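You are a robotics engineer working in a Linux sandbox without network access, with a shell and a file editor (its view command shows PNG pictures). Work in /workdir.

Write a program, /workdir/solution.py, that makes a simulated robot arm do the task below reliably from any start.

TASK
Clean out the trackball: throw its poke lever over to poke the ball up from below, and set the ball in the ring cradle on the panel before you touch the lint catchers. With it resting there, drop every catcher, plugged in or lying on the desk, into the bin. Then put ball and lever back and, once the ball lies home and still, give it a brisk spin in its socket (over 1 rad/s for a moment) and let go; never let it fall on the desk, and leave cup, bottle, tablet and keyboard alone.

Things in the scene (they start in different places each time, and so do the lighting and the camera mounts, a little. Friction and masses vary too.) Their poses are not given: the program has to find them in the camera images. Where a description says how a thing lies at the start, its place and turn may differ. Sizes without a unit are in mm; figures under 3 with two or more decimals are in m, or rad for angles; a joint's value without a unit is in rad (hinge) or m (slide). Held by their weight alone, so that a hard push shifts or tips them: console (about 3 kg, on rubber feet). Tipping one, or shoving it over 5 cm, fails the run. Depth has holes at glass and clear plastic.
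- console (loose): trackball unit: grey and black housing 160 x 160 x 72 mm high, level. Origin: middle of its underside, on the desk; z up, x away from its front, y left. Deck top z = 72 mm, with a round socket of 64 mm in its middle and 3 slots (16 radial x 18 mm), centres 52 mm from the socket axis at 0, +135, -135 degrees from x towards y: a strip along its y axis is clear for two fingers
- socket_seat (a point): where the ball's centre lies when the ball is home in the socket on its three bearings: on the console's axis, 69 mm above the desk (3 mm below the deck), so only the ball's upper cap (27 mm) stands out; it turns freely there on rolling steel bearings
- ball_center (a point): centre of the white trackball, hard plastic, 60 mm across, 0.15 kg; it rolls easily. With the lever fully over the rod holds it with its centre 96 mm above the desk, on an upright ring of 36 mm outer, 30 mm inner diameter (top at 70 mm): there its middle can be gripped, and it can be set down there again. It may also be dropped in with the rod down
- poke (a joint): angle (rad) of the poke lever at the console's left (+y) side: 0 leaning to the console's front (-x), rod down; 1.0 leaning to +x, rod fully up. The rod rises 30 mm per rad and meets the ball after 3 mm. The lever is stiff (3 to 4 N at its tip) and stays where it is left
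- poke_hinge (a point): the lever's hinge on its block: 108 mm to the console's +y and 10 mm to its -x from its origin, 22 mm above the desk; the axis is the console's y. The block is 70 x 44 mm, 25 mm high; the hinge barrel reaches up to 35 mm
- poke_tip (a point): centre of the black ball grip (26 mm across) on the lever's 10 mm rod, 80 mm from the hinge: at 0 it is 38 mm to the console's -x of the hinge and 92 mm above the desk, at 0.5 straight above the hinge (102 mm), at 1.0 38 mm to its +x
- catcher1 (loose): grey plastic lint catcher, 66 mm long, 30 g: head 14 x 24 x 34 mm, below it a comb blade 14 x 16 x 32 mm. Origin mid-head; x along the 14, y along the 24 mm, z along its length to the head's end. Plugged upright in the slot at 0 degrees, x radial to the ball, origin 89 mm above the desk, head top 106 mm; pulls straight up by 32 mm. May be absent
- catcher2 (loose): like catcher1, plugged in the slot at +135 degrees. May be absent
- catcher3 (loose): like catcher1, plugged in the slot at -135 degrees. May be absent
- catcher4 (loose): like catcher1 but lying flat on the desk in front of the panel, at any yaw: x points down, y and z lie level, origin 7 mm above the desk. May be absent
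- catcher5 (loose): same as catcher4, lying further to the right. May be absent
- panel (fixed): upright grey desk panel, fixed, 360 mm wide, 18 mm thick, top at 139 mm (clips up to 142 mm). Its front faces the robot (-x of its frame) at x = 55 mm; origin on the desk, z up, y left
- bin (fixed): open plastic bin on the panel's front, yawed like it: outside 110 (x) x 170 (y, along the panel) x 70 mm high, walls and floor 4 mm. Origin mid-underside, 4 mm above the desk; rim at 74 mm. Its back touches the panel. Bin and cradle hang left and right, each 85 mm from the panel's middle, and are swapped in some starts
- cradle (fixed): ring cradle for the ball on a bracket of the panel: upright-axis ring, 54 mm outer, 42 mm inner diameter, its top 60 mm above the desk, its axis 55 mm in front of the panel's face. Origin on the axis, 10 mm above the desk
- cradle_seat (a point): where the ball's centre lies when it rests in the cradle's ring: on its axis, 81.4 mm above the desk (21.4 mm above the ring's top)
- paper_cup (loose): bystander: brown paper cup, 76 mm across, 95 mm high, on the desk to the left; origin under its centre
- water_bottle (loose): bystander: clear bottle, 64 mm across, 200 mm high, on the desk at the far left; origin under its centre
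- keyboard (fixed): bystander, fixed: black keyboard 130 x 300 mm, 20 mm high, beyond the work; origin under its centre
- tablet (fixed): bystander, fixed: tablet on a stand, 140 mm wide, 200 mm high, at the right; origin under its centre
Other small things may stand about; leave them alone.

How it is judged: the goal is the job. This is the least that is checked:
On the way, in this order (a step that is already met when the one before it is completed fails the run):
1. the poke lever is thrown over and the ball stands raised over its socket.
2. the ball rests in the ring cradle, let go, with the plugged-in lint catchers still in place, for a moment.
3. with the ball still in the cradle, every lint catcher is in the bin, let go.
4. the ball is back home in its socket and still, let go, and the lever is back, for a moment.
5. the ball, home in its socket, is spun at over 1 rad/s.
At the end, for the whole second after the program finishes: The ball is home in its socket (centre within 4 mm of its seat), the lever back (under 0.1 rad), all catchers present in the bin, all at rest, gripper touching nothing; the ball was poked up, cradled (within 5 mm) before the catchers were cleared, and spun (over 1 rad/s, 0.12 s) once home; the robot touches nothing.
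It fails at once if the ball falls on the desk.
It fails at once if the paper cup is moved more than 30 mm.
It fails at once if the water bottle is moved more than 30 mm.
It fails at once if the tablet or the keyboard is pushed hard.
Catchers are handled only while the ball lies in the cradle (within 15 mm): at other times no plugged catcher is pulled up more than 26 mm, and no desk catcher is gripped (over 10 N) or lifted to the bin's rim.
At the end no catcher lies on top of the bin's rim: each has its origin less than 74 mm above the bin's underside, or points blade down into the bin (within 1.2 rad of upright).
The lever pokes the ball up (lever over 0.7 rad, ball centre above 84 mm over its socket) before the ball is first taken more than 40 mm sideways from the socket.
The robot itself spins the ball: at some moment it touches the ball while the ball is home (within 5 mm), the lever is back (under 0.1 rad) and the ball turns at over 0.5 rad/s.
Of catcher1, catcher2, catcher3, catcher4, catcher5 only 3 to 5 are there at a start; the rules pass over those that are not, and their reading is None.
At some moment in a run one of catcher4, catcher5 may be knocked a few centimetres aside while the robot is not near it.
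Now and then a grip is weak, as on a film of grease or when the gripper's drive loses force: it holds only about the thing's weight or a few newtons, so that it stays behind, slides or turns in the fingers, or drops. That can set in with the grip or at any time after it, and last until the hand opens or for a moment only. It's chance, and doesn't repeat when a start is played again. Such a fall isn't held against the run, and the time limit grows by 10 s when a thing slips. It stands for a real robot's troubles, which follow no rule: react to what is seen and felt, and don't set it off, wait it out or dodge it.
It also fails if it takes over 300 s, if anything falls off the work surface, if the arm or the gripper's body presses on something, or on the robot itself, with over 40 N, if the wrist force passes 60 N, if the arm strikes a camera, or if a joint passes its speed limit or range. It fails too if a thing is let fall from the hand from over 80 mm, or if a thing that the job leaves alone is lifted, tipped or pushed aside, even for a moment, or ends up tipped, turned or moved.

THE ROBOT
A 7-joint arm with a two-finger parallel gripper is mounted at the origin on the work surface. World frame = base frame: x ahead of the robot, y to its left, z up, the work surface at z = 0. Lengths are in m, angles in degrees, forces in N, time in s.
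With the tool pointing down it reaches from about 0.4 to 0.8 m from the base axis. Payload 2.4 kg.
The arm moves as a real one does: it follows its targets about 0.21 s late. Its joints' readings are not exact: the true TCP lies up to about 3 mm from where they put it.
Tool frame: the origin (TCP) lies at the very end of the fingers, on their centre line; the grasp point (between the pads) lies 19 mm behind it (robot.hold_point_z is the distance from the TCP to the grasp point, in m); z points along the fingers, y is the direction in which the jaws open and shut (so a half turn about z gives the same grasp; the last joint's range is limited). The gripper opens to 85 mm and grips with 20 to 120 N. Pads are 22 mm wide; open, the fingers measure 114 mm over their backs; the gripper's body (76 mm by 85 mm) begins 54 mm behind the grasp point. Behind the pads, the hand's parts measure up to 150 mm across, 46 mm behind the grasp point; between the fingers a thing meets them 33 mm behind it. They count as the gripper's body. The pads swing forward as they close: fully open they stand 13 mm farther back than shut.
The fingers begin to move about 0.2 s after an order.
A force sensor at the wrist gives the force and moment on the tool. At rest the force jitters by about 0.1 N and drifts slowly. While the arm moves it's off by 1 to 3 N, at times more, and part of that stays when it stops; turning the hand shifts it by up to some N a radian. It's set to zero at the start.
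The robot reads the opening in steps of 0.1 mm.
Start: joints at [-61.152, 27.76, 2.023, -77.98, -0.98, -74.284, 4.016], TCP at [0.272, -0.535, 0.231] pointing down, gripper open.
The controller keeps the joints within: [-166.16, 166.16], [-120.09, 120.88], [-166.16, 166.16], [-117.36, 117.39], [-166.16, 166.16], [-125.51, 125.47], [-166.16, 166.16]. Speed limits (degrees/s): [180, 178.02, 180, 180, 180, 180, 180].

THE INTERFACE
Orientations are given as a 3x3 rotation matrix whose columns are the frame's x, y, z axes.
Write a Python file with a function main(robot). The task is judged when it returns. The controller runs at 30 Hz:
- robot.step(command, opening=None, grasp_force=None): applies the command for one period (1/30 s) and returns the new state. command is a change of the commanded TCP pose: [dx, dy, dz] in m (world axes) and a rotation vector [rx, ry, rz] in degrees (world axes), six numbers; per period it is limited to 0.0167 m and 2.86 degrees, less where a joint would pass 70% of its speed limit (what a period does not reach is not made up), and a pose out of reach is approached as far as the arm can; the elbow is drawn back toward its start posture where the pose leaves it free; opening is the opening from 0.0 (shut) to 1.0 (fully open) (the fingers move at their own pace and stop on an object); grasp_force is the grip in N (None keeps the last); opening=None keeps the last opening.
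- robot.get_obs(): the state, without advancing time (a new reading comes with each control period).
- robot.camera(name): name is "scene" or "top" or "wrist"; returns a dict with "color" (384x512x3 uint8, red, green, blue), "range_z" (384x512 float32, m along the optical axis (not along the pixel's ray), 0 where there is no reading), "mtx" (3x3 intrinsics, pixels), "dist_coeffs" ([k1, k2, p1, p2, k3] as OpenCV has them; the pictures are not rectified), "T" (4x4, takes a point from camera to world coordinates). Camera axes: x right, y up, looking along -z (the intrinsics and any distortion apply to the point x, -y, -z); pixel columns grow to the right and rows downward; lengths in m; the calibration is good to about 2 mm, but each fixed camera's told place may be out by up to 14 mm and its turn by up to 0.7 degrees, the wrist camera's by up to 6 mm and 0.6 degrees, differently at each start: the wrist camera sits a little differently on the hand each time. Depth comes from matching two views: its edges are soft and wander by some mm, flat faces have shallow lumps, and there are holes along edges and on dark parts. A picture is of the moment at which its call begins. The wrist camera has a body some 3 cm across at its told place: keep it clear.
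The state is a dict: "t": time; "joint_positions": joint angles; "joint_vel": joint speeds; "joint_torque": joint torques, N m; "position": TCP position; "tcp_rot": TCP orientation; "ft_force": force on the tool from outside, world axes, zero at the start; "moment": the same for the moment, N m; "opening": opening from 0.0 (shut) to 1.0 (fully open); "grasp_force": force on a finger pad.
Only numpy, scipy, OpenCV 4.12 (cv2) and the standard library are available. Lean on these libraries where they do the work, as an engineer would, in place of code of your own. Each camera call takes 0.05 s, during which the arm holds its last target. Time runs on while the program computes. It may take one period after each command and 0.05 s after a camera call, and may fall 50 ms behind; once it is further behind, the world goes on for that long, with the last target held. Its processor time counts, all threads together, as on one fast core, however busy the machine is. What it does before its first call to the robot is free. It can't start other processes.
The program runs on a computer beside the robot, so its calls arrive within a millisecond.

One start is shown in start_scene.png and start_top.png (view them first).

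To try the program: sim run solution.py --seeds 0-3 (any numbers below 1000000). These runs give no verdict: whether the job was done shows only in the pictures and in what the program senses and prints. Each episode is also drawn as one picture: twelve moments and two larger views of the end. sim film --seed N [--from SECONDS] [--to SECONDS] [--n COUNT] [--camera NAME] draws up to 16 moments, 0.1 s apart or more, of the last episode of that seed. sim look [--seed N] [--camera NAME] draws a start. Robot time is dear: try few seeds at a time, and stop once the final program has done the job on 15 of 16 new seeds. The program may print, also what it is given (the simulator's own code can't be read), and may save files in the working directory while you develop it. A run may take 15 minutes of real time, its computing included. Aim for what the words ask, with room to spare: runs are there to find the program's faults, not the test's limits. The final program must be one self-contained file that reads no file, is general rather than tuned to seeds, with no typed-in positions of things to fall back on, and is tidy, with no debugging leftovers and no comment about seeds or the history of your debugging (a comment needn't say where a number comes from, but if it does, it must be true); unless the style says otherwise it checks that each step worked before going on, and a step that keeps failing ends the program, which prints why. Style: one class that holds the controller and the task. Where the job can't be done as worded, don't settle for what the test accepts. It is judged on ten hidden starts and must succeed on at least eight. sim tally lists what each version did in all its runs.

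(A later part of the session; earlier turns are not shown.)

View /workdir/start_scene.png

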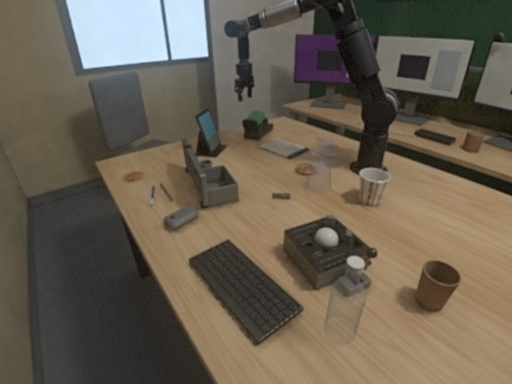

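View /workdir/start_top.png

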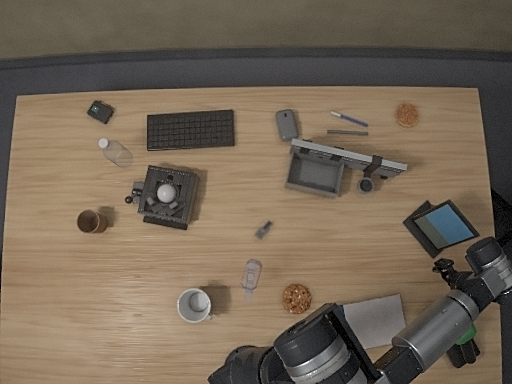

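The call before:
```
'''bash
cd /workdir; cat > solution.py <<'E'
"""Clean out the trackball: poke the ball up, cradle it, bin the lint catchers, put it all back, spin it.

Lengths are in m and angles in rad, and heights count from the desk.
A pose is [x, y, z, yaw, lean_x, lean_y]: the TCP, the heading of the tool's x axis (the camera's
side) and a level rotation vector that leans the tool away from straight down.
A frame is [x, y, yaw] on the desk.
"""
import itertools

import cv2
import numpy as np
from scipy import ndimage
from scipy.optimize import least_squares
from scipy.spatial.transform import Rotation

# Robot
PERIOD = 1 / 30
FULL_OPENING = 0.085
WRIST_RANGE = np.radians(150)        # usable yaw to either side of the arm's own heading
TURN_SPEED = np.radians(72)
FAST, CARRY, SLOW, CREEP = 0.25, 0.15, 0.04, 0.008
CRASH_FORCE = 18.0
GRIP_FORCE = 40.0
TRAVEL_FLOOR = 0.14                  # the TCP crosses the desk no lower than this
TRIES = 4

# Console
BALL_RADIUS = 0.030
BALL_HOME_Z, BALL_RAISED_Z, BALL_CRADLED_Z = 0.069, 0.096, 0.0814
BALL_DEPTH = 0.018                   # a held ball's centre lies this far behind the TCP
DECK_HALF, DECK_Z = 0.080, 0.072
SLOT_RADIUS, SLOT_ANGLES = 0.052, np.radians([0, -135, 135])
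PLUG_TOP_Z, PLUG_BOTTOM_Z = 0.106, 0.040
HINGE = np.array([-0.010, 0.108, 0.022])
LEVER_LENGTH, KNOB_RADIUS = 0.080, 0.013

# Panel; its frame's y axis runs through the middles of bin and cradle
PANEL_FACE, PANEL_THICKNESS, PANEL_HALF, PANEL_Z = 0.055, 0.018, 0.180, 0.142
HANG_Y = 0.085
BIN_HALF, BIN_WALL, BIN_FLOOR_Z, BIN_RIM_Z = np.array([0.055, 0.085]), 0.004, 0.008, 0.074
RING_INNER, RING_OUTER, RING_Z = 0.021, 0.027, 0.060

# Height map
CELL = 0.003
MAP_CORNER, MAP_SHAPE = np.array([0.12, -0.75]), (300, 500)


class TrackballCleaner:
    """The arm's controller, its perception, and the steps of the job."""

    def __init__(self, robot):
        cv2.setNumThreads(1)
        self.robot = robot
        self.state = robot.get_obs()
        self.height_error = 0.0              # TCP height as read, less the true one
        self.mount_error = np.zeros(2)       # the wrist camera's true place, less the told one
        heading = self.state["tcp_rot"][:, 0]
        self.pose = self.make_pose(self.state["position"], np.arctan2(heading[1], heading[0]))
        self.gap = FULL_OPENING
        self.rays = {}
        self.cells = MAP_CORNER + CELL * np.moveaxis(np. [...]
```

View /workdir/m.png

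```text
[ 0.512   0.0665 -0.384 ] [ 0.4924 -0.254  -0.1798] 1 0.19886632599999998
[0.5112 0.0687 0.0691] 0.03236815300000001 0.027396890000000063
[0.5133 0.0693 0.069 ] 0.01748117699999996 0.02780452099999997
[0.5131 0.0711 0.069 ] 0.015610066000000034 0.027635640999999933
[ 0.5121  0.07   -0.0012  0.0009] [0.0003]
[ 0.512   0.0707 -0.3749] [0.5119 0.0697 0.0691] 0.02821059084900346 2
[ 0.5115  0.0704 -0.3788] [0.5123 0.0701 0.069 ] 0.020289894539962494 2
[ 0.5116  0.0699 -0.3759] [0.5123 0.0698 0.0689] 0.014252014937563007 2
[ 0.511   0.0699 -0.373 ] [0.5122 0.0701 0.0689] 0.03245977465269223 2
panel [ 0.4902 -0.255  -0.1762] [ 0.4753 -0.3387  0.0814]
panel [ 0.4912 -0.2557 -0.1771] [ 0.4763 -0.3394  0.0814]
1 [(array([ 0.4203, -0.0745,  1.1042]), 688)] 0.1
2 [(array([ 0.4205, -0.0757,  1.1025]), 938)] 0.1
3 [(array([ 0.4123, -0.0894,  1.0507]), 421)] 0.11
4 [(array([ 0.4208, -0.0743,  1.1105]), 916)] 0.11
5 [(array([ 0.421 , -0.0737,  1.1122]), 1162)] 0.1
6 [(array([ 0.4212, -0.0734,  1.1245]), 678)] 0.11
7 [] 0.06
8 [] 0.06
[array([0.5188, 0.0778, 0.0673])]
0.025343708999999937
[ 0.5743  0.1036 -0.2793] [ 0.4909 -0.2536 -0.0556] -1 0.17395658699999994
[0.5605 0.1268 0.0689] 0.02839553100000014 0.028772310999999995
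[0.556  0.1224 0.0692] 0.015775456000000077 0.02777485000000013
[0.5606 0.1181 0.069 ] 0.015703367000000412 0.029046630999999934
[0.5605 0.1224 0.0044 0.    ] [0.0001]
[ 0.5602  0.1241 -0.4796] [0.5606 0.1223 0.0689] 0.030126249715030085 3
[ 0.5592  0.1223 -0.4853] [0.5605 0.1224 0.0692] 0.014145791637381833 3
[ 0.5609  0.1218 -0.4804] [0.5606 0.1225 0.069 ] 0.002657529567060002 3
[ 0.5593  0.1217 -0.4899] [0.5607 0.1222 0.069 ] 0.003940998056801703 3
panel [ 0.487  -0.2497 -0.0597] [ 0.4921 -0.1648  0.0814]
panel [ 0.4871 -0.25   -0.0598] [ 0.4922 -0.1651  0.0814]
1 [(array([ 0.4491, -0.0668,  2.8191]), 732), (array([ 0.1086, -0.3103,  3.3356]), 541), (array([ 0.4597, -0.1795,  2.0367]), 377)] 0.21
2 [(array([ 0.4479, -0.0669,  2.8103]), 793)] 0.11
3 [(array([ 0.4491, -0.0664,  2.8228]), 973), (array([ 0.4596, -0.1813,  2.1197]), 369)] 0.16
4 [(array([ 0.4482, -0.0669,  2.8153]), 879), (array([ 0.109 , -0.3109,  3.3221]), 605), (array([ 0.1872, -0.3097,  1.576 ]), 373), (array([ 0.0779, -0.3718,  3.5702]), 262)] 0.25
5 [] 0.06
6 [] 0.06
7 [] 0.06
8 [] 0.06
[array([0.5554, 0.1458, 0.0655])]
0.02743740100000025
```

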